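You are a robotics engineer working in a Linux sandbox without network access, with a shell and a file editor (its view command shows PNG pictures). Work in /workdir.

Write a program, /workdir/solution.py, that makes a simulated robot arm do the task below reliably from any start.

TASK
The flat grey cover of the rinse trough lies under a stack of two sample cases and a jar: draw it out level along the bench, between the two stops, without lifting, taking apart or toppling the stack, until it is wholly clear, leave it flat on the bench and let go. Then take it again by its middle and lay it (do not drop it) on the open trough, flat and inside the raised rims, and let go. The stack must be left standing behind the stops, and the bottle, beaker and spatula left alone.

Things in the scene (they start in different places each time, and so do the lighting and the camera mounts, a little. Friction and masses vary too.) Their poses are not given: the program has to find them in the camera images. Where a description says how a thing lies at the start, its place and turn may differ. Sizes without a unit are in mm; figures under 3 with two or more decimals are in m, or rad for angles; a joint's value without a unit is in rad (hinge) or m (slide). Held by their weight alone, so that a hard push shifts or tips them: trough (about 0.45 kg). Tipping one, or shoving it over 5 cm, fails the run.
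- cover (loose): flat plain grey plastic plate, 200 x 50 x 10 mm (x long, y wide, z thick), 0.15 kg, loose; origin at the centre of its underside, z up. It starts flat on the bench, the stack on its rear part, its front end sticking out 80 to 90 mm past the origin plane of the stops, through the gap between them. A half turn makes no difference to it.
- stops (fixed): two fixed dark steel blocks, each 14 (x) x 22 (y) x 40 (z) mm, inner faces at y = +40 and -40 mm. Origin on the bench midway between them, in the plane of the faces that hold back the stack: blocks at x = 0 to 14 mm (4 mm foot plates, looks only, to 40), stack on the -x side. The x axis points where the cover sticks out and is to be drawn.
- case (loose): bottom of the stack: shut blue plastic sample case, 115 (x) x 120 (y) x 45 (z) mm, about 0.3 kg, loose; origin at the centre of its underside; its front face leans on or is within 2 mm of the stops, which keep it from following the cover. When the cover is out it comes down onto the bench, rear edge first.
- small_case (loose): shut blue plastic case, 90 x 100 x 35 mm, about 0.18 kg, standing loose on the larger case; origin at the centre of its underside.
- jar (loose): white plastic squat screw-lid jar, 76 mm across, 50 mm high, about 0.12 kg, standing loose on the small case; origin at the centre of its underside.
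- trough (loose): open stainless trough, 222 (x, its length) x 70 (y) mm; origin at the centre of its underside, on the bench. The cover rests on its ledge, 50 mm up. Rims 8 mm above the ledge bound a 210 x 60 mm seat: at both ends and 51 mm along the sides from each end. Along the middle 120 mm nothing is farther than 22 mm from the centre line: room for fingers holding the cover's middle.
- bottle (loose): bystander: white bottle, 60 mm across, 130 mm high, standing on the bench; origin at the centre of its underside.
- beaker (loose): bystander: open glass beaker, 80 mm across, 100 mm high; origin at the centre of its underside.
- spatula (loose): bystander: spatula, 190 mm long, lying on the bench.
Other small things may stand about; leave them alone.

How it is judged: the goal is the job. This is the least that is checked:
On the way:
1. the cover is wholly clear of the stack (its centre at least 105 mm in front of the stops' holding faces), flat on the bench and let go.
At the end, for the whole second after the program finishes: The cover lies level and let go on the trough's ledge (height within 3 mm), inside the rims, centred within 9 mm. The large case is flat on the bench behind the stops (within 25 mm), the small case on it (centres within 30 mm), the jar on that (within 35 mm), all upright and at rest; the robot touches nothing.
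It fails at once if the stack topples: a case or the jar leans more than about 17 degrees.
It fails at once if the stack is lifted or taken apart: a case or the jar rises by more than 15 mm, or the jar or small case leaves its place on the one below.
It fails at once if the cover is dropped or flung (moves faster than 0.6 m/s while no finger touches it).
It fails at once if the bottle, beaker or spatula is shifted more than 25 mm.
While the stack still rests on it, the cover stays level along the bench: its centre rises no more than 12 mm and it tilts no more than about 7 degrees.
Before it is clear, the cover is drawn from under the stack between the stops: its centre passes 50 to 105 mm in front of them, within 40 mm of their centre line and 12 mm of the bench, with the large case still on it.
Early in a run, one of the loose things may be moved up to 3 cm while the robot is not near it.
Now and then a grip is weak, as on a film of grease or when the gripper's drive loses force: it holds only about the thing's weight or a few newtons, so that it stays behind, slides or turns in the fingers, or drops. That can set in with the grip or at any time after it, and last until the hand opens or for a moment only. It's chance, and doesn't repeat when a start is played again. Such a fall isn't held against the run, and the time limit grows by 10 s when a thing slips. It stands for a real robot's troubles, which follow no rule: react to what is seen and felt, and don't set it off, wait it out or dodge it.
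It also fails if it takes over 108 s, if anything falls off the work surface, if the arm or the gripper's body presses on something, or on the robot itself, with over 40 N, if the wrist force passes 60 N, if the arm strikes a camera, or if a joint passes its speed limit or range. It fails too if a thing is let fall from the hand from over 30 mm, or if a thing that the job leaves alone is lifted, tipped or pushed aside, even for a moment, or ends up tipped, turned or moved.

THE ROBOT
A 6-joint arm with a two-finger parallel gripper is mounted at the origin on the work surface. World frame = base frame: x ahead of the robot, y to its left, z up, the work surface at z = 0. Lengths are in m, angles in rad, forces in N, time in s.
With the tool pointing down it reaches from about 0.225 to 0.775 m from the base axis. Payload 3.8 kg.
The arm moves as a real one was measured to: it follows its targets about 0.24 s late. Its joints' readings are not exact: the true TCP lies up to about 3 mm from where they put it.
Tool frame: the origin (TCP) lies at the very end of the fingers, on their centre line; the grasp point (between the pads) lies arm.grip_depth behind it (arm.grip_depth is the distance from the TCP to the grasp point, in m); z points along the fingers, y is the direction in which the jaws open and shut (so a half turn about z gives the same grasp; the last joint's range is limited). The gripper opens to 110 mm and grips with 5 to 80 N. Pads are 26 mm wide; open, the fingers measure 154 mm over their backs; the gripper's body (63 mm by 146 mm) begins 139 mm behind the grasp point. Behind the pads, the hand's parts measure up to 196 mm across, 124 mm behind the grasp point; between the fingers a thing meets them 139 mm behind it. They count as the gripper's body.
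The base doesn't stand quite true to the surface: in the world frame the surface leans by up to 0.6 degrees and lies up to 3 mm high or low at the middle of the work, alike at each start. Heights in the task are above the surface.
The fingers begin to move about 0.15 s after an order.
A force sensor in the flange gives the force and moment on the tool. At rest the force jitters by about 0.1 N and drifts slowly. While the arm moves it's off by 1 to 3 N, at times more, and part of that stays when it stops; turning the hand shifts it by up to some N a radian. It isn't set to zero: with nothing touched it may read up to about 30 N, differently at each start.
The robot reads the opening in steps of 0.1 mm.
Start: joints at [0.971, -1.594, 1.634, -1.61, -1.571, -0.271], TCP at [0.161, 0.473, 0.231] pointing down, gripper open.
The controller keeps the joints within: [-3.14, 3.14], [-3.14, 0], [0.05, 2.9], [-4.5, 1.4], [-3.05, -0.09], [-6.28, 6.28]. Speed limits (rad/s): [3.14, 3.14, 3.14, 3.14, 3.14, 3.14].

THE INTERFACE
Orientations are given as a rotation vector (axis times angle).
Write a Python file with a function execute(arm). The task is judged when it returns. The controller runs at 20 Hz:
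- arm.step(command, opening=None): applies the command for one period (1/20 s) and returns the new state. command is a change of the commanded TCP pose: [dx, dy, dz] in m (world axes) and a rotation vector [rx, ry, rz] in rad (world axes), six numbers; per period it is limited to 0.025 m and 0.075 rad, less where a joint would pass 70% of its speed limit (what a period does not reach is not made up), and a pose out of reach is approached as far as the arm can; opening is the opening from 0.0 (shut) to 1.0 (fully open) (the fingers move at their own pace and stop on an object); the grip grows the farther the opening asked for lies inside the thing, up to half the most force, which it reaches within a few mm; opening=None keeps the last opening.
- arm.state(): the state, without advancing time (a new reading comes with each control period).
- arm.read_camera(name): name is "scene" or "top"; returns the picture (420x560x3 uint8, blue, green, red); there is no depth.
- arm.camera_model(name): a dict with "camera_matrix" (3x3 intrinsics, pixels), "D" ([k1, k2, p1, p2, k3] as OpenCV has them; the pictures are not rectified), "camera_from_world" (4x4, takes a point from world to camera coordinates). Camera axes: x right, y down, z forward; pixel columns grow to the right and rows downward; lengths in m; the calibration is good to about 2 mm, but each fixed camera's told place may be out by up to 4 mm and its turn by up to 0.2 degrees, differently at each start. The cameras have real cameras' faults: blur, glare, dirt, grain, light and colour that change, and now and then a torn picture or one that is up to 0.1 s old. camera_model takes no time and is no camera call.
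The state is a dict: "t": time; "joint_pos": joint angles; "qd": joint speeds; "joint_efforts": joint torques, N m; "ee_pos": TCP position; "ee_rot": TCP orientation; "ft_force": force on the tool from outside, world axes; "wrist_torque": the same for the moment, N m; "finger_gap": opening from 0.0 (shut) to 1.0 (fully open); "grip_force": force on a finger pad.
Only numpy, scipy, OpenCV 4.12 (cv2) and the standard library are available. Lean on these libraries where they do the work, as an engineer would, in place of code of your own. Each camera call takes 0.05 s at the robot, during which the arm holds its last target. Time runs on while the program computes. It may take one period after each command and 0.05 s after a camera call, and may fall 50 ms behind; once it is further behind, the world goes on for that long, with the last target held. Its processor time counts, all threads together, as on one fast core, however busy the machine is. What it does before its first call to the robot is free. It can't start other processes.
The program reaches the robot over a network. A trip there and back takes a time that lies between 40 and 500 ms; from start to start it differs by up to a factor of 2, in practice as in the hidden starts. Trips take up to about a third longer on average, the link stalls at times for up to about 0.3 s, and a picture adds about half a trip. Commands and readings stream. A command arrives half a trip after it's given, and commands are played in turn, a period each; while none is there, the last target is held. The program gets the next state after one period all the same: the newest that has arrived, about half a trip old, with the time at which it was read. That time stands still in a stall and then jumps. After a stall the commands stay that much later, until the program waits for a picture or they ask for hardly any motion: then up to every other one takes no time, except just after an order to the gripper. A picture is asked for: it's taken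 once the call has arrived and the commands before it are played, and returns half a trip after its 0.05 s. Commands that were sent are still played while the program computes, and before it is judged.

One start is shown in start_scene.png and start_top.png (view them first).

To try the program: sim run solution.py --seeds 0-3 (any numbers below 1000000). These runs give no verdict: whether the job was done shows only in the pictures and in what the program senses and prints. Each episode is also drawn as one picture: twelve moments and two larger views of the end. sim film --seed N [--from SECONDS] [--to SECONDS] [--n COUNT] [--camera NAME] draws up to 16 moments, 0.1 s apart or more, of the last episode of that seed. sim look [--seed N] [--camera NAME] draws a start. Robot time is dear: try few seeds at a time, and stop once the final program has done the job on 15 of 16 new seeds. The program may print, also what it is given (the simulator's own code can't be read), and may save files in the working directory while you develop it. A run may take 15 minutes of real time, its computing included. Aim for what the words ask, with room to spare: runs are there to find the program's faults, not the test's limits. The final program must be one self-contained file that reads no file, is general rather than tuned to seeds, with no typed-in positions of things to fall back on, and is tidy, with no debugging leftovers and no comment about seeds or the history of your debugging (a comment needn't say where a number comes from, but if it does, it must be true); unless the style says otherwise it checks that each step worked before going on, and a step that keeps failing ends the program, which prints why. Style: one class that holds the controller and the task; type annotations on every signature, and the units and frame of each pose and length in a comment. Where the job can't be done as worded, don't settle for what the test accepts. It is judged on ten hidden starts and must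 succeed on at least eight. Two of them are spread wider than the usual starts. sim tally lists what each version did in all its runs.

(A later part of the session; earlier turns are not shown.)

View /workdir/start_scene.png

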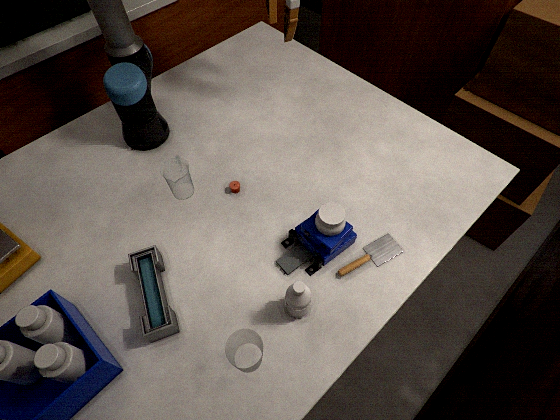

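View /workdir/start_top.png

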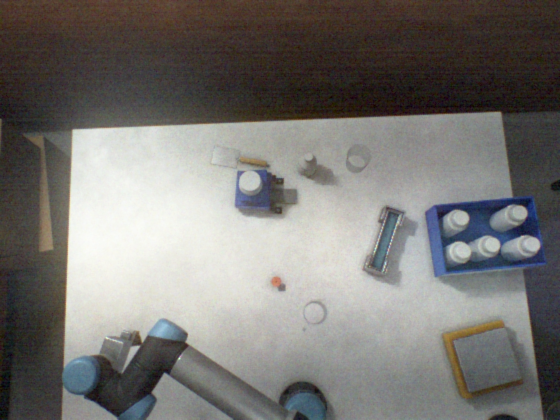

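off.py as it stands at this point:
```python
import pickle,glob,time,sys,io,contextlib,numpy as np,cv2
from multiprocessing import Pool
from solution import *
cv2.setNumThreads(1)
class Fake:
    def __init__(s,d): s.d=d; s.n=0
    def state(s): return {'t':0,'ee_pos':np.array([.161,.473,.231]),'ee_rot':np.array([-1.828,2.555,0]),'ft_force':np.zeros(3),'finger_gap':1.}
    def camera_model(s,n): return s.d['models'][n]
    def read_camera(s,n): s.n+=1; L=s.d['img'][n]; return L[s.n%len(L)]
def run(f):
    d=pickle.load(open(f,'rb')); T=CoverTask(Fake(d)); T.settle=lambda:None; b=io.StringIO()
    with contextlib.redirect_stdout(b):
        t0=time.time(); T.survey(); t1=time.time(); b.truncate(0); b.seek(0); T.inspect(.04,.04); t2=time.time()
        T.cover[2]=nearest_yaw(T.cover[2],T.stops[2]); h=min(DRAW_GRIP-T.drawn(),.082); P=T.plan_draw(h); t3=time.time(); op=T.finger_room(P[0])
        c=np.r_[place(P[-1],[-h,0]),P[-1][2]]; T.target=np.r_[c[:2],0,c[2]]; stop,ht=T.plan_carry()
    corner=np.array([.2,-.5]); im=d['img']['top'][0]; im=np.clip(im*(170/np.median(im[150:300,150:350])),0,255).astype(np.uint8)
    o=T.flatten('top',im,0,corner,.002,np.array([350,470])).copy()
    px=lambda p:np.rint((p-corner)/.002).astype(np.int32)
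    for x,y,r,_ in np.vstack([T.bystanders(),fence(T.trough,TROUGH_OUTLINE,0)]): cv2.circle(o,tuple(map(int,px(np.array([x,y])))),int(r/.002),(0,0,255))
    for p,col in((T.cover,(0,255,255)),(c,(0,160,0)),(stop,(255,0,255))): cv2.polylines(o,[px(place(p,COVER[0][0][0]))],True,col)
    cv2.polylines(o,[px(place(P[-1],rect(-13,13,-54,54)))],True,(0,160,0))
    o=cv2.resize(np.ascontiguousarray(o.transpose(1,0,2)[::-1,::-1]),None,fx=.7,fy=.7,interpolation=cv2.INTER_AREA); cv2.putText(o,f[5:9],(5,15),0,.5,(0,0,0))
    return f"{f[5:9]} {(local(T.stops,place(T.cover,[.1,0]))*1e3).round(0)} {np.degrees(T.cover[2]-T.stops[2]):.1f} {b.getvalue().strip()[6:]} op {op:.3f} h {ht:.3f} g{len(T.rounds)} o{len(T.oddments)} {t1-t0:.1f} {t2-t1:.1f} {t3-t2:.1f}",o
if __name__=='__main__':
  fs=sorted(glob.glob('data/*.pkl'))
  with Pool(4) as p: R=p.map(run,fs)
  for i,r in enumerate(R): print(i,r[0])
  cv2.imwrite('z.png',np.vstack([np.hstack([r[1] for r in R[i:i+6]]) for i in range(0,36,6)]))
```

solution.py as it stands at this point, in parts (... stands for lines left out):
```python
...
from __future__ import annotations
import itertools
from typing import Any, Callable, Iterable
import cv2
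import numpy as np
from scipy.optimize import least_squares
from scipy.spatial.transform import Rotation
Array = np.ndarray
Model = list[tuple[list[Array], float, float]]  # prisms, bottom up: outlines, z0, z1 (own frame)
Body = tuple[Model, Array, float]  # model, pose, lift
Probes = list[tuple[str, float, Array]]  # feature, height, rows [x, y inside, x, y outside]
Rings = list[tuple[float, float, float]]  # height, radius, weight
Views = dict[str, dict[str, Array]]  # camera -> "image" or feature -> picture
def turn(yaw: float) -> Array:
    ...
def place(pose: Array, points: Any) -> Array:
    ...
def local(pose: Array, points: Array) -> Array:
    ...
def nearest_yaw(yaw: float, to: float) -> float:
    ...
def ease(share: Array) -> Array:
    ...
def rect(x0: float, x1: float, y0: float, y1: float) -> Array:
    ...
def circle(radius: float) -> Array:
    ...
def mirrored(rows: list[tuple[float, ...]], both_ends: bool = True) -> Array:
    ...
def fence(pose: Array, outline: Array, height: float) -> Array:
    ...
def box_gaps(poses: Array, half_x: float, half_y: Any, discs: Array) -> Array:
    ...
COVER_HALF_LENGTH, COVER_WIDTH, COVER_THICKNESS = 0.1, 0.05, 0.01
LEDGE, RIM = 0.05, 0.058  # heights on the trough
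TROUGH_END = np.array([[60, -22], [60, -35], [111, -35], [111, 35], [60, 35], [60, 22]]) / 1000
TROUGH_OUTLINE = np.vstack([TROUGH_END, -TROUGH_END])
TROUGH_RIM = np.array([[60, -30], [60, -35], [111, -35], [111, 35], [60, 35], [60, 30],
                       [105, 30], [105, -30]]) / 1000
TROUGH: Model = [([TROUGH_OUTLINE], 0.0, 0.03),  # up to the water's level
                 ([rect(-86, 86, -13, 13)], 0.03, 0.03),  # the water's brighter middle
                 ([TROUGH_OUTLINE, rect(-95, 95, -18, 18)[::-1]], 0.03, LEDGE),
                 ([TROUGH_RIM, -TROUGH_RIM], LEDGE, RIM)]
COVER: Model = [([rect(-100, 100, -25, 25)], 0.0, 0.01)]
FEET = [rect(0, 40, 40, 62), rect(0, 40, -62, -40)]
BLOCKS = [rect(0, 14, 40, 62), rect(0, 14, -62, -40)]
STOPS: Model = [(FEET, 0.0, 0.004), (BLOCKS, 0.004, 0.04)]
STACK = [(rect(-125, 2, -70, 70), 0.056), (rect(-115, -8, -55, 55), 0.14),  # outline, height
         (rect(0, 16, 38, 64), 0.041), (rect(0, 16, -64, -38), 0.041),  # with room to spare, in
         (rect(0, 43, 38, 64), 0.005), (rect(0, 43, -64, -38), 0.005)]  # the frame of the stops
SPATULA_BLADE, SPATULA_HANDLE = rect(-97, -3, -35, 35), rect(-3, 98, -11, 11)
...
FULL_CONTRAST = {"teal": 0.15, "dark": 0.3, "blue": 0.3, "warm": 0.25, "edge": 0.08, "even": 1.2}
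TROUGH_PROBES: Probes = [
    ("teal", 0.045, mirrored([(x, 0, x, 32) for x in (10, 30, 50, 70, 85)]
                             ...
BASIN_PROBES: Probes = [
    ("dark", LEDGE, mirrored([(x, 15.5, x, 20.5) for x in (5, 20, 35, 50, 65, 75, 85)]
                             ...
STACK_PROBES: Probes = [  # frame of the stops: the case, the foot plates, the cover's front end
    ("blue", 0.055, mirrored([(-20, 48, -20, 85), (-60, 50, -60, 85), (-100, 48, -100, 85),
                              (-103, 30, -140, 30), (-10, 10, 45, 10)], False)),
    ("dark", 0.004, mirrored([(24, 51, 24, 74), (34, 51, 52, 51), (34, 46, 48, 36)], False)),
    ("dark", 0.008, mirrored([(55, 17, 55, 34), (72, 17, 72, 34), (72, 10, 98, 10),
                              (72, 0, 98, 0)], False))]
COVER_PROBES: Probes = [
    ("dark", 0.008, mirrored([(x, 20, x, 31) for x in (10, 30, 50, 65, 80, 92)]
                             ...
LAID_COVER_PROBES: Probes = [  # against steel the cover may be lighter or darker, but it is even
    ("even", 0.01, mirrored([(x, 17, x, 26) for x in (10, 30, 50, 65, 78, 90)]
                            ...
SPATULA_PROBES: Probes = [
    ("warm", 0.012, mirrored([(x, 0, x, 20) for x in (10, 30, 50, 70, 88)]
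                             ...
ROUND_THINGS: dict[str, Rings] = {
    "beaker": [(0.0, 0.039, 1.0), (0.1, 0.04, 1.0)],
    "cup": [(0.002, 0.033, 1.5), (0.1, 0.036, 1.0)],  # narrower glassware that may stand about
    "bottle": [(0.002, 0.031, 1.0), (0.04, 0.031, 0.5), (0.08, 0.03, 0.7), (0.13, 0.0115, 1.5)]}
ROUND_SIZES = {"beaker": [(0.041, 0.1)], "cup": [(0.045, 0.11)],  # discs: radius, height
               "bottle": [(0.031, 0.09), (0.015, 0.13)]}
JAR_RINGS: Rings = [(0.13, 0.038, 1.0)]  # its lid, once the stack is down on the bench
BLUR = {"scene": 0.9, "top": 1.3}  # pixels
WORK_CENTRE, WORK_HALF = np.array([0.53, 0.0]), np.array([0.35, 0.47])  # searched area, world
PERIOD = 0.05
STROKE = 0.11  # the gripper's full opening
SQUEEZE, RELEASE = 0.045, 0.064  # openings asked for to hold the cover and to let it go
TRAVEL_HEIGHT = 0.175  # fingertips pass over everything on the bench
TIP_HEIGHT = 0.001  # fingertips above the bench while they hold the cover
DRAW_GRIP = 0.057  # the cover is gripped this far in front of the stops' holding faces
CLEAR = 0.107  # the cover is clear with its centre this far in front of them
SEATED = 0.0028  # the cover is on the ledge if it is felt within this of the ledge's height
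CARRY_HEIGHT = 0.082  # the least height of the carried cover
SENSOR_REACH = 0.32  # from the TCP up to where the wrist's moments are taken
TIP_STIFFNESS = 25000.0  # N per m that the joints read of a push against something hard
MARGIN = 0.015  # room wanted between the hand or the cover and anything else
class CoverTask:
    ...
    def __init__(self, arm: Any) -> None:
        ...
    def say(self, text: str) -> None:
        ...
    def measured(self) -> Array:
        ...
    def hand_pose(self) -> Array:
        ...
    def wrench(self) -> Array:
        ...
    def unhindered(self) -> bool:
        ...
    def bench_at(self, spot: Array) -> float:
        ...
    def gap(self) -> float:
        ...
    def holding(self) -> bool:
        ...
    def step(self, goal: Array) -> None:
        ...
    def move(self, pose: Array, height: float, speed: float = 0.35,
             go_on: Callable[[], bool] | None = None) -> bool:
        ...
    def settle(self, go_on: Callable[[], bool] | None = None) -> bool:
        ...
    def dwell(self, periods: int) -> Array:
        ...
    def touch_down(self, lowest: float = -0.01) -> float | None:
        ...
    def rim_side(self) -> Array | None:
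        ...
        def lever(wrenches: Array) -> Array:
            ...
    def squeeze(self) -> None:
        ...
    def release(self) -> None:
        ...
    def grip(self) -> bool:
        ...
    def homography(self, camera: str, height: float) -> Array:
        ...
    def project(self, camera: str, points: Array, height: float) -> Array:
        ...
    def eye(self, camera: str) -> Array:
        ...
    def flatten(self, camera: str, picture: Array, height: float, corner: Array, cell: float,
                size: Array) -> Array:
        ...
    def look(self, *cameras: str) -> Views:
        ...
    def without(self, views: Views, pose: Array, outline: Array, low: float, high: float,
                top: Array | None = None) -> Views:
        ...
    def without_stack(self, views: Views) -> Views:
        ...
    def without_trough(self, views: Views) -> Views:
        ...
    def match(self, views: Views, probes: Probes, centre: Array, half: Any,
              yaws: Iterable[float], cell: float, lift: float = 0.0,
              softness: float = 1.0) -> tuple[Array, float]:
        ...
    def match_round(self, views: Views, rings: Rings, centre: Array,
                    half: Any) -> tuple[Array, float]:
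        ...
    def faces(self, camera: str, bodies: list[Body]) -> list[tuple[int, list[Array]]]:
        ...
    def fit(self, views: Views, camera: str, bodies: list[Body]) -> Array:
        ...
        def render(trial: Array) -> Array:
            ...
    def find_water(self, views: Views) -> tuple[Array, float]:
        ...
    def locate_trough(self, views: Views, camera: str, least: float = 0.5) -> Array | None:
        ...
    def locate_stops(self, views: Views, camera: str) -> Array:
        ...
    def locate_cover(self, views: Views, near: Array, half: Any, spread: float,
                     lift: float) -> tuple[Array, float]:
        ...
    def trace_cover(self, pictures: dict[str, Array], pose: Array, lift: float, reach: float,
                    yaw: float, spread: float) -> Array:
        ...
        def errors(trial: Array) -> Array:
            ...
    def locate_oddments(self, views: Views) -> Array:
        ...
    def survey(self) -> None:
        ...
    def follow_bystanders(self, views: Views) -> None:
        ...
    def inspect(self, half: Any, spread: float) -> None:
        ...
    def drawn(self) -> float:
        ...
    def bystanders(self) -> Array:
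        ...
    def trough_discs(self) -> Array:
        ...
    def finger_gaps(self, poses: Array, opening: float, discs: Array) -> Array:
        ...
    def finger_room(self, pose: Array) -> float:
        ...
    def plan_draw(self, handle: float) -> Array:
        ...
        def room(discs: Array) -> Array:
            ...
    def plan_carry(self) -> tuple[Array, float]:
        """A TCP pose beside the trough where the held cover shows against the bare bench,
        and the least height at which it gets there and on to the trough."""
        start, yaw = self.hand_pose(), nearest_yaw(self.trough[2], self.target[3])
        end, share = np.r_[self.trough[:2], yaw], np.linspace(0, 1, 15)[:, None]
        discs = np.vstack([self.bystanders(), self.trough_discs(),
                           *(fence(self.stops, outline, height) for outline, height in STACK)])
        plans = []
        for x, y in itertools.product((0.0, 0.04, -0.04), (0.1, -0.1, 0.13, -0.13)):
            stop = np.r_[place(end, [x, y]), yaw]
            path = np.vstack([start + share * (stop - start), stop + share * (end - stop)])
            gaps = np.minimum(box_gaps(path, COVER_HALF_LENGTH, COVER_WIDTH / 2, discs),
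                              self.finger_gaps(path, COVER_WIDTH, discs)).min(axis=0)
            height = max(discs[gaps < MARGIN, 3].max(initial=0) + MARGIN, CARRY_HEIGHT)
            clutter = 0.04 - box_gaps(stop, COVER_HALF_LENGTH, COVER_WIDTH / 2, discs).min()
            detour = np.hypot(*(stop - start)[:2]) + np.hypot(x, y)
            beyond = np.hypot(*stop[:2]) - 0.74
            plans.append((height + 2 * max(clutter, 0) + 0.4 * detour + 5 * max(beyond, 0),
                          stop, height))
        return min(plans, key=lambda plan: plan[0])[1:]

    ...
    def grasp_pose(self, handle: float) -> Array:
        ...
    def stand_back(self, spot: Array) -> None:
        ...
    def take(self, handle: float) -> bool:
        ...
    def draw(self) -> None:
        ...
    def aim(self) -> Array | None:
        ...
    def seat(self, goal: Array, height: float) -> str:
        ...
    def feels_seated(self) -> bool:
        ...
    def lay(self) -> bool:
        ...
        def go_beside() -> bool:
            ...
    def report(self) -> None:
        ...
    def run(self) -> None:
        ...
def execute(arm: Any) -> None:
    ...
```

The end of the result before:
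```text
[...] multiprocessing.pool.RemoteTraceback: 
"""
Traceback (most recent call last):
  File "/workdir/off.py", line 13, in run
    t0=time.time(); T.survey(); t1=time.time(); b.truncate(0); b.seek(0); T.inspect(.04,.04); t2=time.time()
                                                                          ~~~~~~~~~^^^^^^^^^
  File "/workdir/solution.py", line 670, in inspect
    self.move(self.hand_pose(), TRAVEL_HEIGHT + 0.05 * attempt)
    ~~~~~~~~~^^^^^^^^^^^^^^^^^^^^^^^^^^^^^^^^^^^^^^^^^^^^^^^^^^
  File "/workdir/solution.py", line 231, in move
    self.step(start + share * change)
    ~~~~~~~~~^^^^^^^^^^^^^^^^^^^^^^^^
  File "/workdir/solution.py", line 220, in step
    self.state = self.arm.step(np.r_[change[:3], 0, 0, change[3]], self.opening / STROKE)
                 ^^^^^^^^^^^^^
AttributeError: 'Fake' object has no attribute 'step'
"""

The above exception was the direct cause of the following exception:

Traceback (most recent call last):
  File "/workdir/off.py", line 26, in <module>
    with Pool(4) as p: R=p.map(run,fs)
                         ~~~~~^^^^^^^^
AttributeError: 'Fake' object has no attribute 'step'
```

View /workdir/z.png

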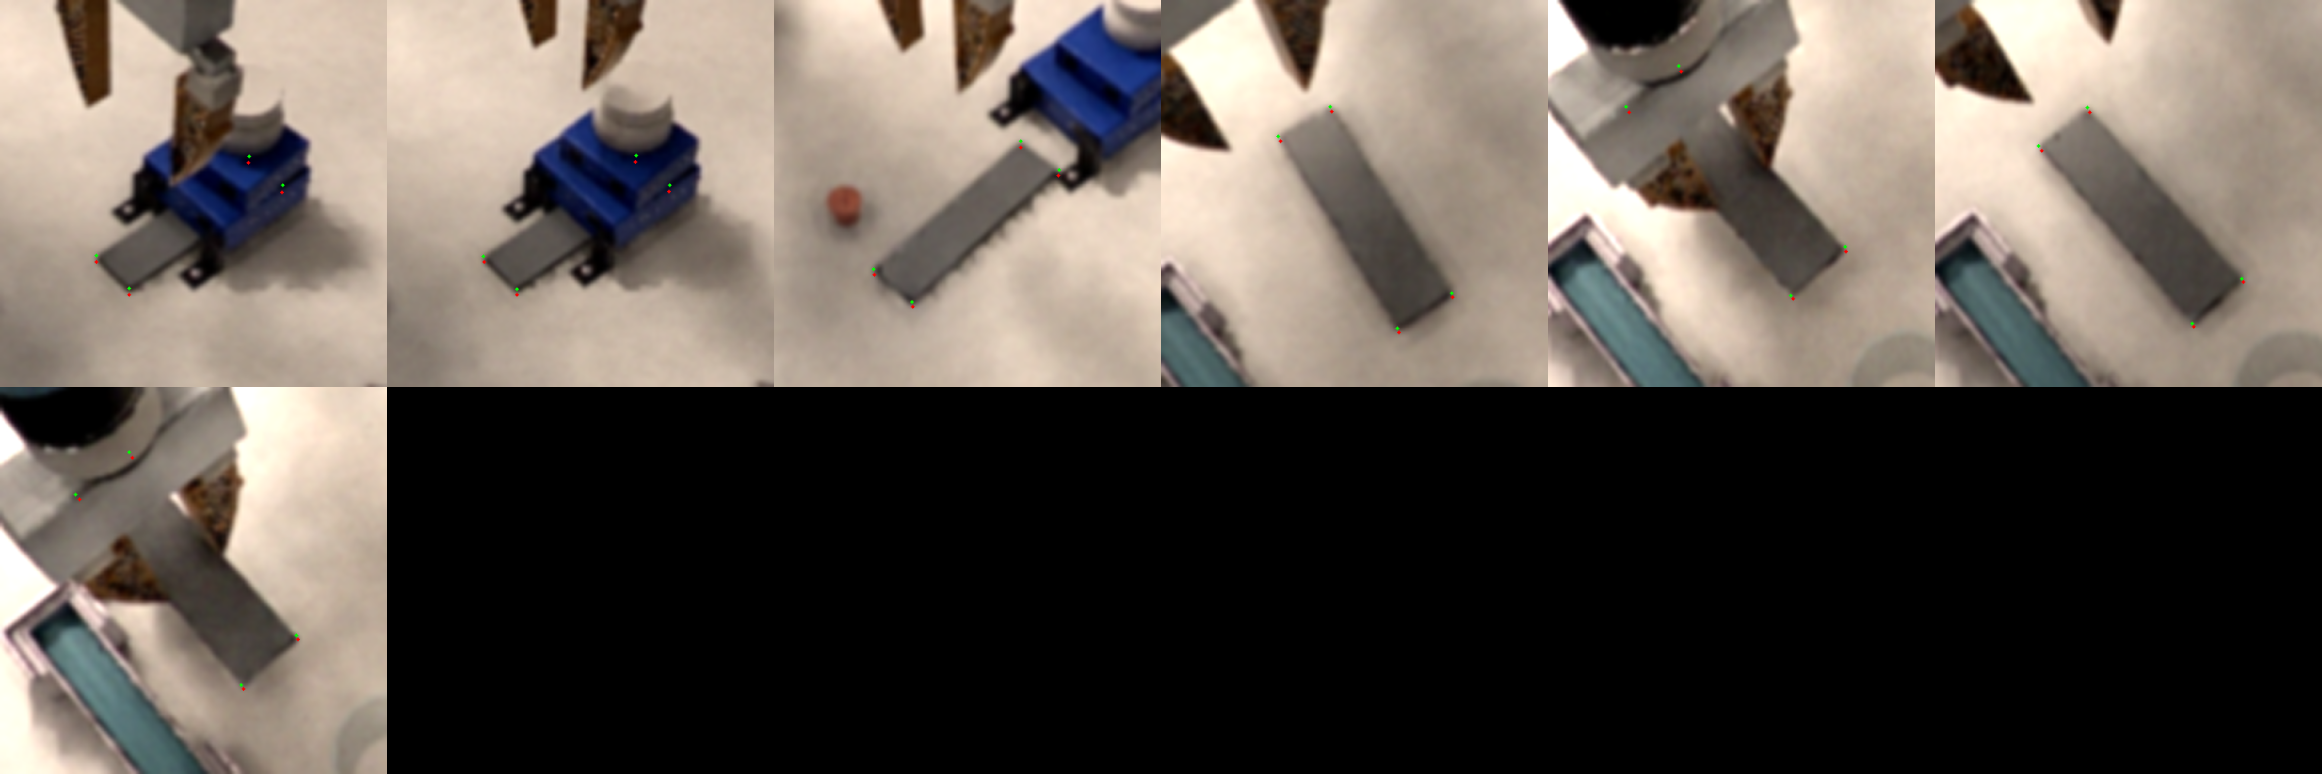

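```bash
cd /workdir; sed -i 's/T.settle=lambda:None;/T.settle=T.move=lambda *a:None;/' off.py; OMP_NUM_THREADS=1 python3 off.py | sed 's/.* op/op/' | paste - - -
```

View /workdir/z.png

```text
op 0.168 h 0.082 g3 o60 1.3 0.3 0.0	op 0.084 h 0.082 g3 o63 1.5 0.4 0.0	op 0.084 h 0.082 g3 o64 1.4 0.4 0.0
op 0.114 h 0.082 g3 o64 1.7 0.4 0.0	op 0.131 h 0.082 g3 o63 1.4 0.4 0.0	op 0.109 h 0.082 g3 o59 1.4 0.4 0.0
op 0.107 h 0.082 g3 o61 1.3 0.4 0.0	op 0.105 h 0.082 g2 o63 1.2 0.3 0.0	op 0.092 h 0.115 g3 o55 1.1 0.4 0.0
op 0.045 h 0.082 g3 o63 1.6 0.4 0.0	op 0.128 h 0.082 g3 o62 1.2 0.5 0.0	op 0.066 h 0.082 g3 o62 1.6 0.5 0.0
op 0.161 h 0.082 g3 o61 1.3 0.4 0.0	op 0.064 h 0.082 g3 o63 1.3 0.4 0.0	op 0.135 h 0.082 g2 o59 1.3 0.3 0.0
op 0.069 h 0.082 g2 o62 1.4 0.4 0.1	op 0.094 h 0.082 g2 o57 1.3 0.4 0.0	op 0.065 h 0.082 g3 o63 1.4 0.4 0.0
op 0.046 h 0.082 g3 o63 1.8 0.5 0.0	op 0.134 h 0.082 g3 o58 1.8 0.4 0.0	op 0.065 h 0.082 g3 o60 1.2 0.4 0.0
op 0.140 h 0.082 g2 o59 1.3 0.3 0.0	op 0.087 h 0.082 g3 o62 1.3 0.3 0.0	op 0.034 h 0.115 g3 o61 1.3 0.4 0.0
op 0.116 h 0.082 g2 o62 1.4 0.3 0.0	op 0.117 h 0.082 g3 o64 1.2 0.4 0.0	op 0.069 h 0.115 g3 o59 1.6 0.4 0.0
op 0.117 h 0.082 g3 o63 1.4 0.5 0.0	op 0.119 h 0.082 g3 o63 1.4 0.6 0.0	op 0.111 h 0.105 g3 o62 1.7 0.4 0.0
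op 0.046 h 0.082 g2 o62 1.2 0.3 0.0	op 0.152 h 0.082 g2 o61 1.2 0.3 0.0	op 0.105 h 0.082 g3 o62 1.2 0.4 0.0
op 0.039 h 0.082 g3 o48 1.3 0.4 0.0	op 0.075 h 0.082 g3 o58 1.2 0.4 0.0	op 0.089 h 0.082 g3 o55 1.1 0.4 0.0
```

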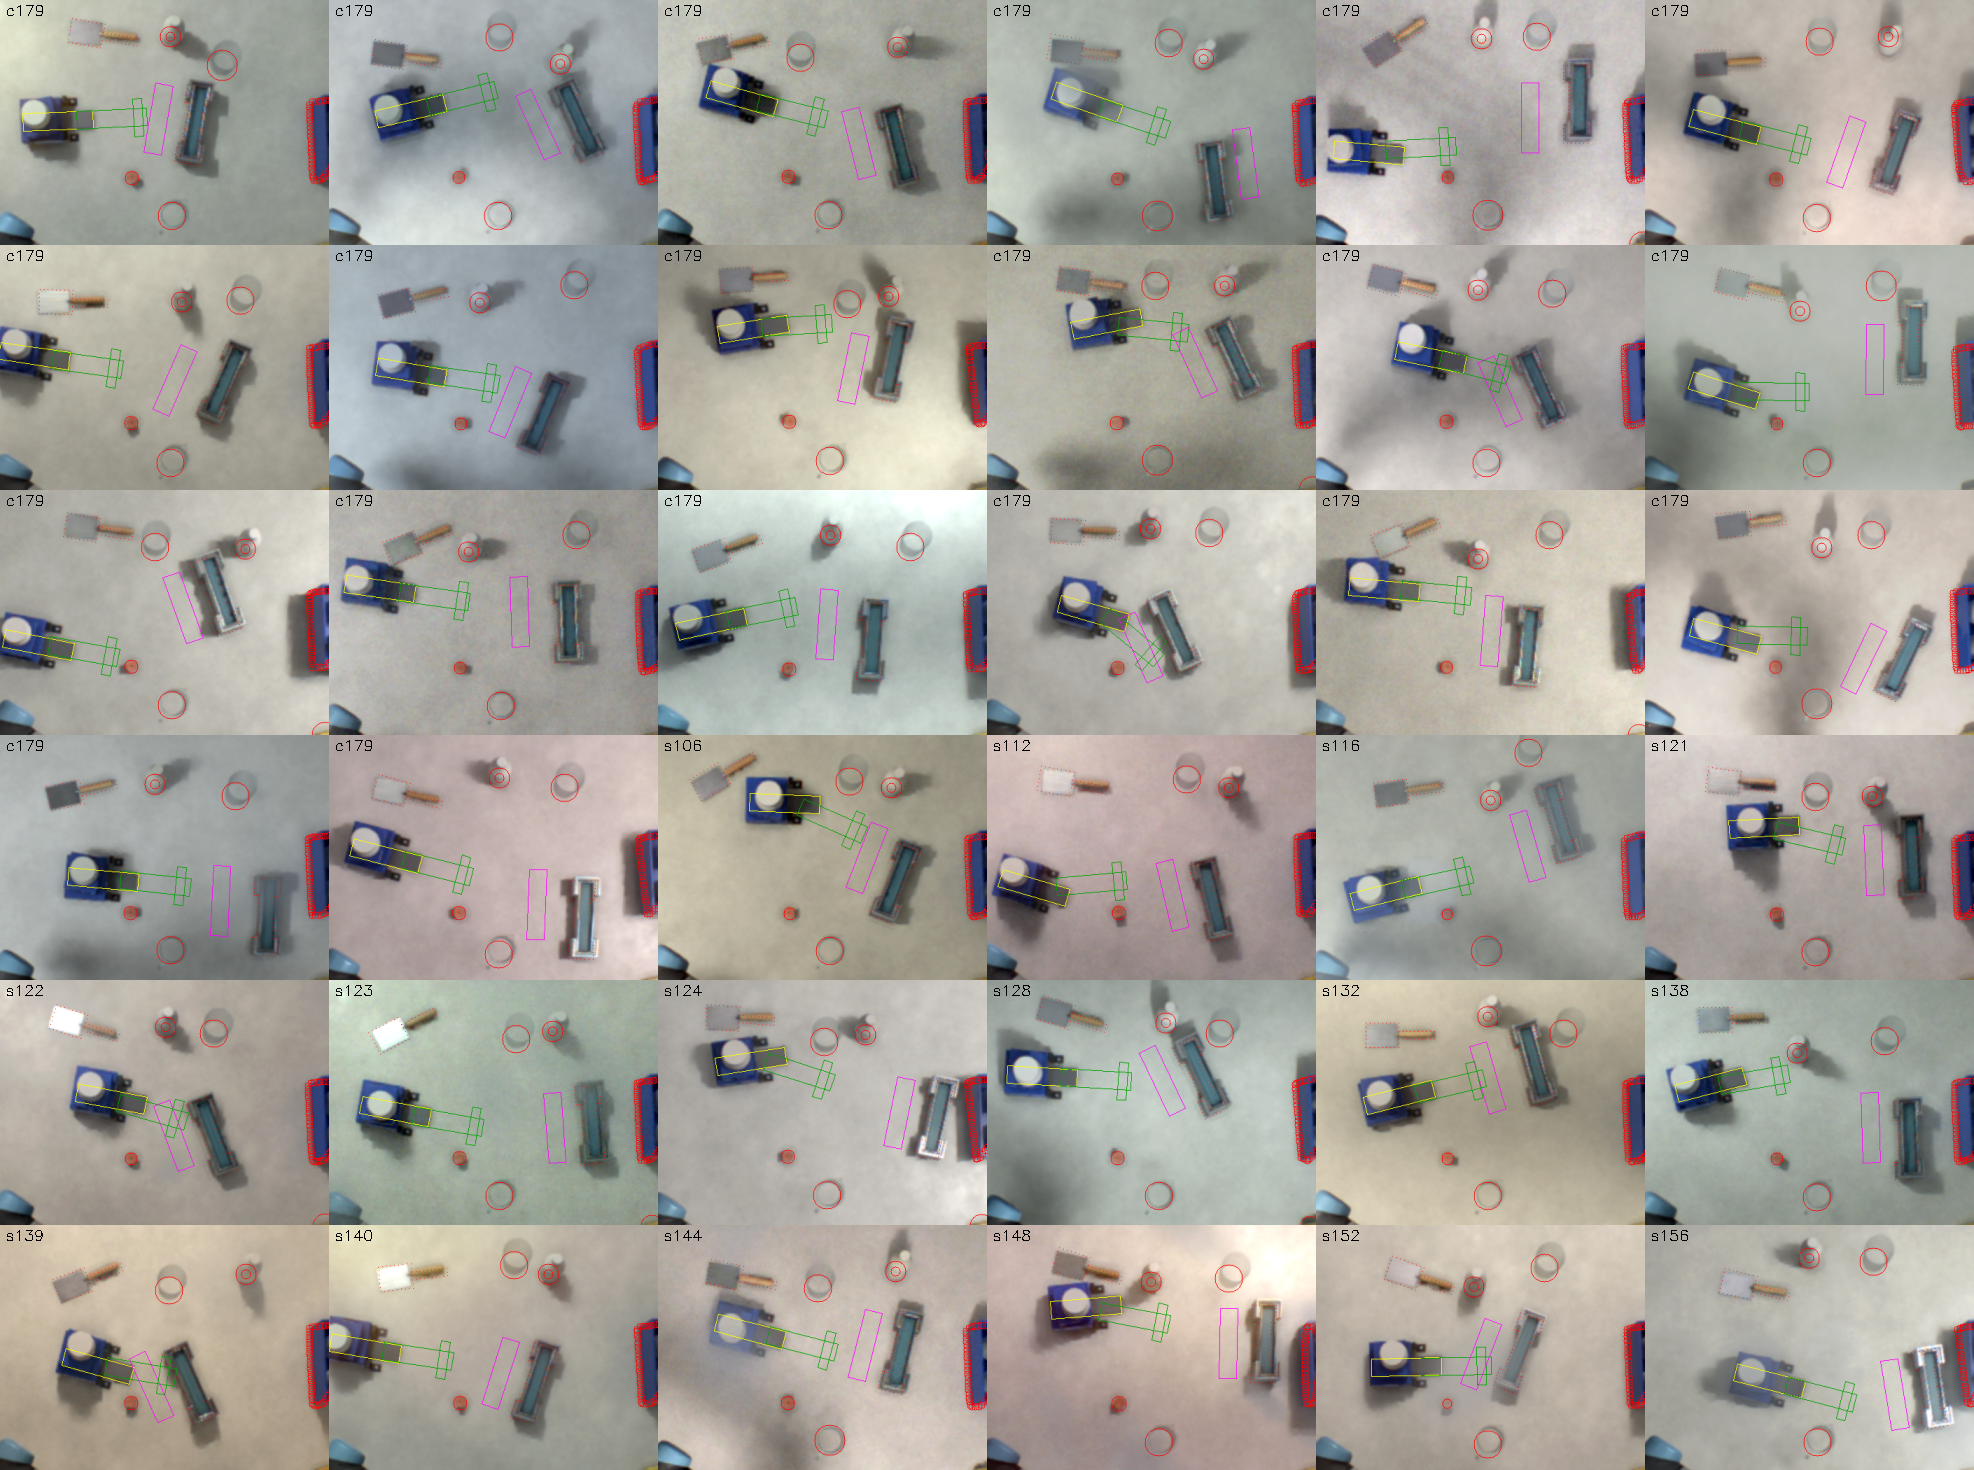

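```bash
cd /workdir; python3 - <<'E'
exec(open('ed.py').read())
between("            clutter = 0.04 -","        return min(plans",'''            room = min(box_gaps(stop, COVER_HALF_LENGTH, COVER_WIDTH / 2, discs).min(),
                       self.finger_gaps(stop, RELEASE, discs).min() + 0.02)
            clutter = 2 * max(0.04 - room, 0) + 30 * max(MARGIN - room, 0)
            detour = np.hypot(*(stop - start)[:2]) + np.hypot(x, y)
            out_of_reach = max(np.hypot(*stop[:2]) - 0.74, 0)
            plans.append((height + clutter + 0.4 * detour + 5 * out_of_reach, stop, height))
''')
rep('''"""A TCP pose beside the trough where the held cover shows against the bare bench,
        and the least height at which it gets there and on to the trough."""''','''"""A TCP pose beside the trough where the held cover shows against the bare bench and
        could be set down, and the least height at which it gets there and on to the trough."""''')
save()
E
sed -n '150,335p;655,985p' solution.py; awk 'length>100' solution.py
```

```text
CARRY_HEIGHT = 0.082  # the least height of the carried cover
SENSOR_REACH = 0.32  # from the TCP up to where the wrist's moments are taken
TIP_STIFFNESS = 25000.0  # N per m that the joints read of a push against something hard
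MARGIN = 0.015  # room wanted between the hand or the cover and anything else


class CoverTask:
    """The arm's controller, the cameras' interpretation and the task."""

    def __init__(self, arm: Any) -> None:
        self.arm = arm
        self.state = arm.state()
        self.cameras = {name: dict(arm.camera_model(name)) for name in BLUR}
        self.target = np.zeros(4)  # commanded TCP [x, y, z, yaw], world frame, pointing down
        self.target = self.measured()
        self.opening = STROKE  # commanded gap between the pads
        self.zero = np.zeros(6)  # force and moment read when nothing is touched, world axes
        self.felt = np.zeros((1, 6))  # the same, less that zero, through the last touch_down
        self.bench = 0.0  # world z of the bench where the hand is working
        self.touches: list[Array] = []  # world [x, y, z] where the bench was felt
        self.stops = self.trough = self.cover = self.spatula = np.zeros(3)  # poses
        self.cover_lift = 0.0  # of the cover's underside while it is not held
        self.carried = False  # whether the cover has left the bench yet
        self.rounds: list[tuple[str, Array]] = []  # kind of round thing, world [x, y]
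        self.oddments = np.zeros((0, 4))  # discs [x, y, radius, height], world frame

    def say(self, text: str) -> None:
        print(f"{self.state['t']:5.1f} s  {text}")

    # ---------------------------------------------------------------- controller

    def measured(self) -> Array:
        """The TCP's [x, y, z, yaw] by the joints' readings, world frame."""
        axis = Rotation.from_rotvec(self.state["ee_rot"]).apply([1, 0, 0])
        off = np.arctan2(axis[1], axis[0]) - self.target[3]
        return np.r_[self.state["ee_pos"], self.target[3] + (off + np.pi) % (2 * np.pi) - np.pi]

    def hand_pose(self) -> Array:
        """The commanded TCP as a pose."""
        return self.target[[0, 1, 3]]

    def wrench(self) -> Array:
        """The force and the moment (N m) on the tool from outside, world axes."""
        return np.r_[self.state["ft_force"], self.state["wrist_torque"]] - self.zero

    def unhindered(self) -> bool:
        return np.linalg.norm(self.wrench()[:3]) < 15

    def bench_at(self, spot: Array) -> float:
        """The bench's world z at world [x, y], from the places where it was felt."""
        if not self.touches:
            return 0.0
        mean = np.mean(self.touches, axis=0)
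        rest = self.touches - mean
        lean = np.linalg.solve(rest[:, :2].T @ rest[:, :2] + 0.0006 * np.eye(2),  # ridge, m^2
                               rest[:, :2].T @ rest[:, 2])
        return mean[2] + lean @ (spot - mean[:2])

    def gap(self) -> float:
        """The distance between the pads."""
        return self.state["finger_gap"] * STROKE

    def holding(self) -> bool:
        """Whether the squeezing fingers have the cover between them; the pads give a little."""
        return (self.opening == SQUEEZE and self.gap() < COVER_WIDTH + 0.004
                and (self.gap() > SQUEEZE + 0.0015 or self.state["grip_force"] > 1.5))

    def step(self, goal: Array) -> None:
        """Command the TCP [x, y, z, yaw] (world frame) for one period."""
        change = goal - self.target
        self.state = self.arm.step(np.r_[change[:3], 0, 0, change[3]], self.opening / STROKE)
        self.target = np.array(goal)

    def move(self, pose: Array, height: float, speed: float = 0.35,
             go_on: Callable[[], bool] | None = None) -> bool:
        """Send the fingertips in a line to pose and height; False once go_on says no."""
        start = self.target
        change = np.r_[pose[:2], self.bench + height, pose[2]] - start
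        length = np.linalg.norm(change[:3])
        duration = max(1.5 * length / speed, np.sqrt(5 * length), 1.3 * abs(change[3]), PERIOD)
        for share in ease(np.linspace(0, 1, int(np.ceil(duration / PERIOD)) + 1)[1:]):
            self.step(start + share * change)
            if go_on and not go_on():
                return False
        return True

    def settle(self, go_on: Callable[[], bool] | None = None) -> bool:
        """Wait until the arm has reached its target, making up any shortfall; False once
        go_on says no."""
        goal = self.target
        for _ in range(3):
            for _ in range(40):
                self.step(self.target)
                if go_on and not go_on():
                    return False
                if np.all(abs(self.measured() - goal) < [0.0005, 0.0005, 0.0005, 0.004]):
                    return True
            self.target = self.measured()
            self.move(goal[[0, 1, 3]], goal[2] - self.bench, 0.05)
        raise RuntimeError(f"the arm cannot reach {goal.round(3)}")

    def dwell(self, periods: int) -> Array:
        """Hold the target; returns the wrench of each period."""
        wrenches = []
        for _ in range(periods):
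            self.step(self.target)
            wrenches.append(self.wrench())
        return np.array(wrenches)

    def touch_down(self, lowest: float = -0.01) -> float | None:
        """Creep down until the hand is borne, and ease off. Returns the fingertips' height at
        the contact, or None if they get down to the height lowest or the load is lost."""
        self.zero = self.zero + self.dwell(4).mean(axis=0)
        held, self.felt = self.holding(), np.zeros((1, 6))
        for _ in range(400):
            z, push = self.measured()[2], self.wrench()[2]
            self.felt = np.vstack([self.felt, self.wrench()])
            if push > 5.0:
                contact = z + push / TIP_STIFFNESS
                self.step(np.r_[self.target[:2], contact, self.target[3]])
                self.felt = np.vstack([self.felt, self.dwell(4)])
                return contact - self.bench
            if z < self.bench + lowest + 0.0005 or (held and not self.holding()):
                break
            # The target leads the reading by 2 mm at most, which bounds the force at any delay.
            lower = max(self.target[2] - 0.0003, z - 0.002, self.bench + lowest)
            self.step(np.r_[self.target[:2], min(self.target[2], lower), self.target[3]])
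        return None

    def rim_side(self) -> Array | None:
        """The side [x, y] (unit step, frame of the hand) on which the held cover met a rim in
        the last touch_down, from the lever arm of the force; None if that is unclear."""
        felt = self.felt - self.felt[self.felt[:, 2] < 0.7][-12:].mean(axis=0)

        def lever(wrenches: Array) -> Array:
            fx, fy, fz, mx, my, _ = wrenches.mean(axis=0)
            arm = np.array([-my - SENSOR_REACH * fx, mx - SENSOR_REACH * fy]) / max(fz, 1.0)
            return arm @ turn(self.target[3])

        light = felt[(felt[:, 2] > 1.2) & (felt[:, 2] < 5)]  # while it pivots on an end rim
        if len(light) > 6 and abs(lever(light)[0]) > 0.055:
            return np.array([np.sign(lever(light)[0]), 0])
        across = lever(felt[-5:])[1]
        return np.array([0, np.sign(across)]) if abs(across) > 0.01 else None

    def squeeze(self) -> None:
        """Close the hand, and wait until the fingers have come in and stopped."""
        self.opening, readings = SQUEEZE, []
        for _ in range(50):
            self.step(self.target)
            readings.append((self.state["t"], self.gap()))
            earlier = [gap for t, gap in readings if t < self.state["t"] - 0.14]
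            if earlier and self.gap() < RELEASE - 0.006 and earlier[-1] - self.gap() < 0.0003:
                return

    def release(self) -> None:
        """Open the hand a little wider than the cover, and wait for it."""
        self.opening = max(self.opening, RELEASE)
        for _ in range(60):
            self.step(self.target)
            if self.gap() > RELEASE - 0.004:
                return
        raise RuntimeError("the fingers do not open")

    def grip(self) -> bool:
        """Close on the cover; a grip that feels weak is made afresh once."""
        self.squeeze()
        if self.holding() and self.state["grip_force"] < 10:
            self.say(f"the grip feels weak ({self.state['grip_force']:.0f} N)")
            self.release()
            self.squeeze()
        return self.holding()

    # ---------------------------------------------------------------- pictures

    def homography(self, camera: str, height: float) -> Array:
        """From world [x, y, 1] in the level plane at height to pixels."""
        view = self.cameras[camera]["camera_from_world"][:3]
        origin = view[:, 2] * (self.bench + height) + view[:, 3]
        return self.cameras[camera]["camera_matrix"] @ np.c_[view[:, :2], origin]

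    def project(self, camera: str, points: Array, height: float) -> Array:
        """Pixels of world points [x, y] at a height."""
        return cv2.perspectiveTransform(points[None], self.homography(camera, height))[0]

    def eye(self, camera: str) -> Array:
        views = self.without_trough(self.without_stack(views))
        views = self.without(views, self.cover, rect(-105, 105, -30, 30), 0.0, 0.01)
        pose, score = self.match(views, SPATULA_PROBES, self.spatula[:2], 0.04,
                                 self.spatula[2] + np.radians(np.arange(-20, 21, 4)), 0.003)
        if score > 0.7:
            self.spatula = pose
        for kind, old in self.rounds:
            spot, score = self.match_round(views, ROUND_THINGS[kind], old, 0.036)
            if score > max(0.3, self.match_round(views, ROUND_THINGS[kind], old, 0.003)[1] + 0.1):
                old[:] = spot

    def inspect(self, half: Any, spread: float) -> None:
        """Find things afresh, the cover within half (world x and y) and spread (yaw) of where
        it should be, or on the trough."""
        for attempt in range(3):
            self.move(self.hand_pose(), TRAVEL_HEIGHT + 0.05 * attempt)
            self.settle()
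            views = self.look("scene")
            if self.carried:
                pose, score = self.match(views, LAID_COVER_PROBES, self.trough[:2], 0.05,
                                         self.trough[2] + np.linspace(-0.6, 0.6, 41), 0.002, LEDGE)
                if score > self.find_water(views)[1]:
                    self.cover = self.fit(views, "scene", [(TROUGH, self.trough, 0.0),
                                                           (COVER, pose, LEDGE)])
                    self.cover_lift = LEDGE
                    return
            trough = self.locate_trough(views, "scene")
            if trough is not None:
                self.trough = trough
            bare = self.without_trough(self.without_stack(views))
            bare = self.without(bare, self.spatula, SPATULA_BLADE, 0.0, 0.005)
            pose, score = self.locate_cover(bare, self.cover, half, spread, 0.0)
            half_hidden = np.all(abs(local(self.stops, pose[:2])) < [CLEAR, 0.05])
            if score > (0.15 if half_hidden else 0.4):
                self.cover, self.cover_lift = pose, 0.0
                self.follow_bystanders(views)
                return
            half, spread = half + 0.05, min(spread + 0.15, np.pi / 2)
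        raise RuntimeError("the cover is not to be seen")

    def drawn(self) -> float:
        """How far the cover's centre is in front of the stops' holding faces."""
        return local(self.stops, self.cover[:2])[0]

    # ---------------------------------------------------------------- planning

    def bystanders(self) -> Array:
        """What must be left alone, as discs [x, y, radius, height] in the world frame."""
        rounds = [np.r_[spot, size] for kind, spot in self.rounds for size in ROUND_SIZES[kind]]
        return np.vstack([self.oddments, *rounds,
                          fence(self.spatula, SPATULA_BLADE, 0.005),
                          fence(self.spatula, SPATULA_HANDLE, 0.025)])

    def trough_discs(self) -> Array:
        """The trough in the same form: its outline, and a filling that gives overlaps depth."""
        spine = place(self.trough, np.linspace([-0.088, 0], [0.088, 0], 12))
        return np.vstack([fence(self.trough, TROUGH_OUTLINE, RIM),
                          np.c_[spine, np.tile([0.022, RIM], (len(spine), 1))]])

    def finger_gaps(self, poses: Array, opening: float, discs: Array) -> Array:
        """Like box_gaps, for the fingers on the bench at TCP poses; they thicken upwards."""
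        thickness = np.interp(discs[:, 3], [0.04, 0.11], [0.022, 0.043])
        return box_gaps(poses, 0.015, opening / 2 + thickness, discs)

    def finger_room(self, pose: Array) -> float:
        """How far each pad can be from the centre line at a TCP pose."""
        discs = self.bystanders()
        if not self.cover_lift:
            discs = np.vstack([discs, self.trough_discs()])
        return self.finger_gaps(pose, 0.0, discs).min()

    def plan_draw(self, handle: float) -> Array:
        """TCP poses that draw the cover, held at x = handle in its frame, clear of the stack:
        straight if there is room, else swung about the gap between the stops."""
        x0, y0 = local(self.stops, self.cover[:2])
        yaw0 = nearest_yaw(self.cover[2] - self.stops[2], 0.0)
        offset0 = y0 - (x0 - 0.007) * np.tan(yaw0)  # of the cover's axis in the gap
        options = np.array(list(itertools.product(
            (0.113, 0.12, 0.128, 0.136), np.radians(np.arange(-26, 27, 2)),
            (-0.007, 0.0, 0.007), (0.4, 0.7, 1.0))))
        end, swing, offset, ramp = options.T[..., None]
        share = np.linspace(0, 1, 13)
        blend = ease(share / ramp)
        x, yaw = x0 + (end - x0) * share, yaw0 + (swing - yaw0) * blend  # frame of the stops
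        y = offset0 + (offset - offset0) * blend + (x - 0.007) * np.tan(yaw)
        yaw = yaw + self.stops[2]
        covers = np.dstack([place(self.stops, np.dstack([x, y])), yaw])
        hands = covers + handle * np.dstack([np.cos(yaw), np.sin(yaw), 0 * yaw])

        def room(discs: Array) -> Array:
            """The least clearance of each option, the later grip by the middle included."""
            discs = discs[box_gaps(np.r_[place(self.stops, [0.14, 0]), self.stops[2]],
                                   0.11, 0.12, discs) < 0.04]
            return np.hstack([
                box_gaps(covers[:, 1:], COVER_HALF_LENGTH, COVER_WIDTH / 2, discs),
                self.finger_gaps(hands[:, 1:], COVER_WIDTH, discs),
                self.finger_gaps(np.stack([hands[:, -1], covers[:, -1]], axis=1), RELEASE, discs),
            ]).min(axis=(1, 2), initial=0.1)

        blocks = np.vstack([fence(self.stops, block, 0.04) for block in BLOCKS])
        to_blocks = box_gaps(covers[:, 1:], COVER_HALF_LENGTH, COVER_WIDTH / 2, blocks)
        to_others = room(self.bystanders())
        to_trough = room(self.trough_discs())
        rear = end - COVER_HALF_LENGTH * np.cos(swing) - COVER_WIDTH / 2 * abs(np.sin(swing))
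        shortfalls = np.c_[MARGIN - to_others, 0.4 * (MARGIN - to_trough),
                           3 * (0.005 - to_blocks.min(axis=(1, 2))), 3 * (0.011 - rear),
                           5 * (np.where(x < 0.105, abs(y), 0).max(axis=1) - 0.036)]
        unwanted = np.c_[0.015 * swing / ramp ** 0.5, 0.2 * offset, 0.1 * (0.136 - end)]
        best = np.argmin((np.maximum(shortfalls, 0) ** 2).sum(axis=1) + (unwanted ** 2).sum(axis=1))
        self.say(f"drawing to {1000 * end[best, 0]:.0f} mm, swung by "
                 f"{np.degrees(swing[best, 0]):.0f} deg; room {1000 * to_others[best]:.0f} mm "
                 f"to bystanders and {1000 * to_trough[best]:.0f} mm to the trough")
        return hands[best]

    def plan_carry(self) -> tuple[Array, float]:
        """A TCP pose beside the trough where the held cover shows against the bare bench and
        could be set down, and the least height at which it gets there and on to the trough."""
        start, yaw = self.hand_pose(), nearest_yaw(self.trough[2], self.target[3])
        end, share = np.r_[self.trough[:2], yaw], np.linspace(0, 1, 15)[:, None]
        discs = np.vstack([self.bystanders(), self.trough_discs(),
                           *(fence(self.stops, outline, height) for outline, height in STACK)])
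        plans = []
        for x, y in itertools.product((0.0, 0.04, -0.04), (0.1, -0.1, 0.13, -0.13)):
            stop = np.r_[place(end, [x, y]), yaw]
            path = np.vstack([start + share * (stop - start), stop + share * (end - stop)])
            gaps = np.minimum(box_gaps(path, COVER_HALF_LENGTH, COVER_WIDTH / 2, discs),
                              self.finger_gaps(path, COVER_WIDTH, discs)).min(axis=0)
            height = max(discs[gaps < MARGIN, 3].max(initial=0) + MARGIN, CARRY_HEIGHT)
            room = min(box_gaps(stop, COVER_HALF_LENGTH, COVER_WIDTH / 2, discs).min(),
                       self.finger_gaps(stop, RELEASE, discs).min() + 0.02)
            clutter = 2 * max(0.04 - room, 0) + 30 * max(MARGIN - room, 0)
            detour = np.hypot(*(stop - start)[:2]) + np.hypot(x, y)
            out_of_reach = max(np.hypot(*stop[:2]) - 0.74, 0)
            plans.append((height + clutter + 0.4 * detour + 5 * out_of_reach, stop, height))
        return min(plans, key=lambda plan: plan[0])[1:]

    # ---------------------------------------------------------------- the task

    def grasp_pose(self, handle: float) -> Array:
        """The TCP pose that holds the cover at x = handle in its frame."""
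        return np.r_[place(self.cover, [handle, 0]), nearest_yaw(self.cover[2], self.target[3])]

    def stand_back(self, spot: Array) -> None:
        """Let go, and go behind a spot (world [x, y]) as the scene camera sees it."""
        self.release()
        self.move(self.hand_pose(), TRAVEL_HEIGHT, 0.25)
        away = spot - self.eye("scene")
        behind = spot + 0.06 * away / np.hypot(*away)
        self.move(np.r_[behind, self.target[3]], TRAVEL_HEIGHT)

    def take(self, handle: float) -> bool:
        """From the travel height, grip the cover at x = handle in its frame."""
        pose = self.grasp_pose(handle)
        room = self.finger_room(pose)
        self.opening = float(np.clip(2 * (room - 0.008), RELEASE, 0.08))
        self.bench = self.bench_at(pose[:2])
        self.move(pose, TRAVEL_HEIGHT)
        self.zero = self.zero + self.wrench()
        if self.cover_lift or room < RELEASE / 2 - 0.005:  # feel the way past the trough's top
            self.move(pose, RIM + 0.012, 0.2)
            self.settle()
            if self.touch_down((LEDGE + RIM) / 2 if self.cover_lift else LEDGE - 0.002) is not None:
                self.say("the fingers met something on the way down")
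                return False
        if not self.cover_lift:
            height = 0.004 if self.touches else 0.008
            self.move(pose, height, 0.2 if room > RELEASE / 2 - 0.005 else 0.03)
            contact = self.touch_down() if self.settle(self.unhindered) else None
            if contact is None or contact > height - 0.001:
                self.say("the fingers did not come down on the bench")
                return False
            self.bench += contact
            self.touches.append(np.r_[pose[:2], self.bench])
            self.move(pose, TIP_HEIGHT)
        if not self.grip():
            self.say(f"the fingers closed to {1000 * self.gap():.0f} mm, not on the cover")
            return False
        return True

    def draw(self) -> None:
        """One stroke: grip the cover just in front of the stops, draw it out and let go."""
        self.cover[2] = nearest_yaw(self.cover[2], self.stops[2])
        handle = min(DRAW_GRIP - self.drawn(), COVER_HALF_LENGTH - 0.018)
        path, before = self.plan_draw(handle), self.cover
        if self.take(handle):
            path[:, 2] += self.target[3] - path[0, 2]
            duration = 0.6 + np.hypot(*(path[-1] - path[0])[:2]) / 0.04
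            ticks = np.linspace(0, np.pi, int(duration / PERIOD))
            progress = np.cumsum(np.minimum(4 * np.sin(ticks), 1))
            z = self.bench + TIP_HEIGHT + 0.0004
            for at in progress / progress[-1] * (len(path) - 1):
                x, y, yaw = (np.interp(at, np.arange(len(path)), column) for column in path.T)
                push = self.wrench()[2]
                z += 5e-6 * (push - np.clip(push, -3, 3))  # give way to the bench's lean
                self.step(np.array([x, y, z, yaw]))
                if not self.holding() or np.hypot(*self.wrench()[:2]) > 25:
                    self.say("the cover is stuck" if self.holding() else "the cover slipped")
                    break
            else:
                self.dwell(6)
            heading = nearest_yaw(self.target[3], self.stops[2])
            self.cover = np.r_[place(np.r_[self.target[:2], heading], [-handle, 0]), heading]
        expected = self.cover
        self.cover = (before + expected) / 2  # it lies somewhere between the two
        self.stand_back(place(expected, [0.02, 0]))
        doubt = abs(expected - before) / 2
        self.inspect(doubt[:2] + 0.025, doubt[2] + 0.04)

    def aim(self) -> Array | None:
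        """The TCP pose that centres the held cover on the trough, from one picture of both so
        that the camera's errors cancel; None if the cover is not held as it was taken."""
        if not self.settle(self.holding):
            return None
        views, hand = self.look("scene"), self.hand_pose()
        lift = self.target[2] - self.bench - TIP_HEIGHT
        cover, score = self.locate_cover(self.without_trough(views), hand, 0.025, 0.0, lift)
        astray = local(hand, cover[:2])  # frame of the hand
        self.say(f"the cover's centre is seen {(1000 * astray).round(1)} mm from the hand's")
        if score < 0.2 or np.any(abs(astray) > [0.016, 0.012]) or not self.holding():
            return None
        trough = self.locate_trough(
            self.without(views, cover, rect(-104, 104, -29, 29), lift, lift + 0.01), "scene", 0.9)
        if trough is not None:
            moved = np.hypot(*(trough - self.trough)[:2]) > 0.003
            self.trough = trough if moved else (trough + self.trough) / 2
        yaw = nearest_yaw(self.trough[2], hand[2])
        return np.r_[self.trough[:2] - turn(yaw) @ astray, yaw]

    def seat(self, goal: Array, height: float) -> str:
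        """Bring the held cover over the trough at height and lower it, with the TCP at the
        pose goal, stepping off any rim that it meets. Returns "seated" if it is felt on the
        ledge, "borne" if it slid onto the trough in the fingers, or else "failed"."""
        if not (self.move(goal, height, 0.18, self.holding)
                and self.move(goal, RIM + TIP_HEIGHT + 0.004, 0.1, self.holding)):
            return "failed"
        for _ in range(3):
            if not self.settle(self.holding):
                break
            contact = self.touch_down(LEDGE - 0.004)
            if contact is None:
                return "borne" if self.holding() else "failed"
            proud = contact - TIP_HEIGHT - LEDGE
            self.say(f"the cover is borne {1000 * proud:+.1f} mm from the ledge's height")
            if proud < SEATED:
                return "seated" if proud > -SEATED and self.holding() else "borne"
            side = self.rim_side()
            if side is None:
                break
            self.move(goal, contact + 0.003)
            goal = np.r_[place(goal, -0.006 * side), goal[2]]
            self.move(goal, contact + 0.003)
        return "failed"

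    def feels_seated(self) -> bool:
        """Feel with the shut fingers whether the middle of the cover, let go on the trough, is
        as low as it is only on the ledge."""
        pose, self.opening = self.grasp_pose(0.0), 0.01
        self.move(pose, TRAVEL_HEIGHT)
        self.move(pose, RIM + COVER_THICKNESS + 0.004, 0.2)
        self.settle()
        contact = self.touch_down(LEDGE + 0.004)
        self.move(pose, TRAVEL_HEIGHT, 0.25)
        proud = np.inf if contact is None else contact - LEDGE - COVER_THICKNESS
        self.say(f"the cover is felt {1000 * proud:+.1f} mm from its seated height")
        return abs(proud) < SEATED

    def lay(self) -> bool:
        """Take the cover by its middle and seat it on the trough, still held. True if it is
        felt on the ledge; one that cannot be seated is set down beside the trough."""
        if not self.take(0.0):
            return False
        stop, height = self.plan_carry()
        self.bench, self.carried = self.bench_at(self.trough[:2]), True

        def go_beside() -> bool:
            return (self.move(self.hand_pose(), height, 0.12, self.holding)
                    and self.move(stop, height, 0.22, self.holding))

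        if go_beside() and not self.cover_lift:  # off the trough, it sits askew in the fingers
            goal = self.aim()
            outcome = "failed" if goal is None else self.seat(goal, height)
            if outcome != "failed":
                return outcome == "seated"
        self.dwell(4)
        if self.holding() and go_beside():
            self.say("setting the cover down to take it afresh")
            self.zero = self.zero + self.wrench()
            self.move(stop, 0.012, 0.08, self.unhindered)
            if self.settle(self.unhindered) and self.touch_down() is None and self.holding():
                raise RuntimeError("the bench is not felt under the cover")
        else:
            self.say("the cover slipped out of the fingers")
        return False

    def report(self) -> None:
        """Say that the cover is laid, and whether the jar still stands on the stack."""
        spot, score = self.match_round(self.look("scene"), JAR_RINGS,
                                       place(self.stops, [-0.058, 0]), 0.05)
        jar = f"at {(1000 * local(self.stops, spot)).round()} mm from the stops" \
            if score > 0.3 else "not to be seen"
        self.say(f"done: the cover is on the ledge, and the stack's jar is {jar}")

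    def run(self) -> None:
        """Do the job; a step that keeps failing raises RuntimeError."""
        self.survey()
        self.move(self.grasp_pose(DRAW_GRIP - self.drawn()), TRAVEL_HEIGHT)
        self.inspect(0.04, 0.04)
        for _ in range(4):
            self.draw()
            self.say(f"the cover lies {1000 * self.drawn():.0f} mm in front of the stops")
            if self.drawn() > CLEAR:
                break
        else:
            raise RuntimeError("the cover does not come out from under the stack")
        for _ in range(4):
            seated = self.lay()
            self.cover = self.hand_pose()
            self.stand_back(self.cover[:2])
            self.inspect(0.15, np.pi / 2)
            self.say(f"the cover lies on the {'trough' if self.cover_lift else 'bench'}, "
                     f"{(1000 * local(self.trough, self.cover[:2])).round()} mm from the "
                     "trough's centre")
            if self.cover_lift and (seated or self.feels_seated()):
                return self.report()
        raise RuntimeError("the cover does not settle on the ledge")


def execute(arm: Any) -> None:
    """The entry point."""
    task = CoverTask(arm)
    try:
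```

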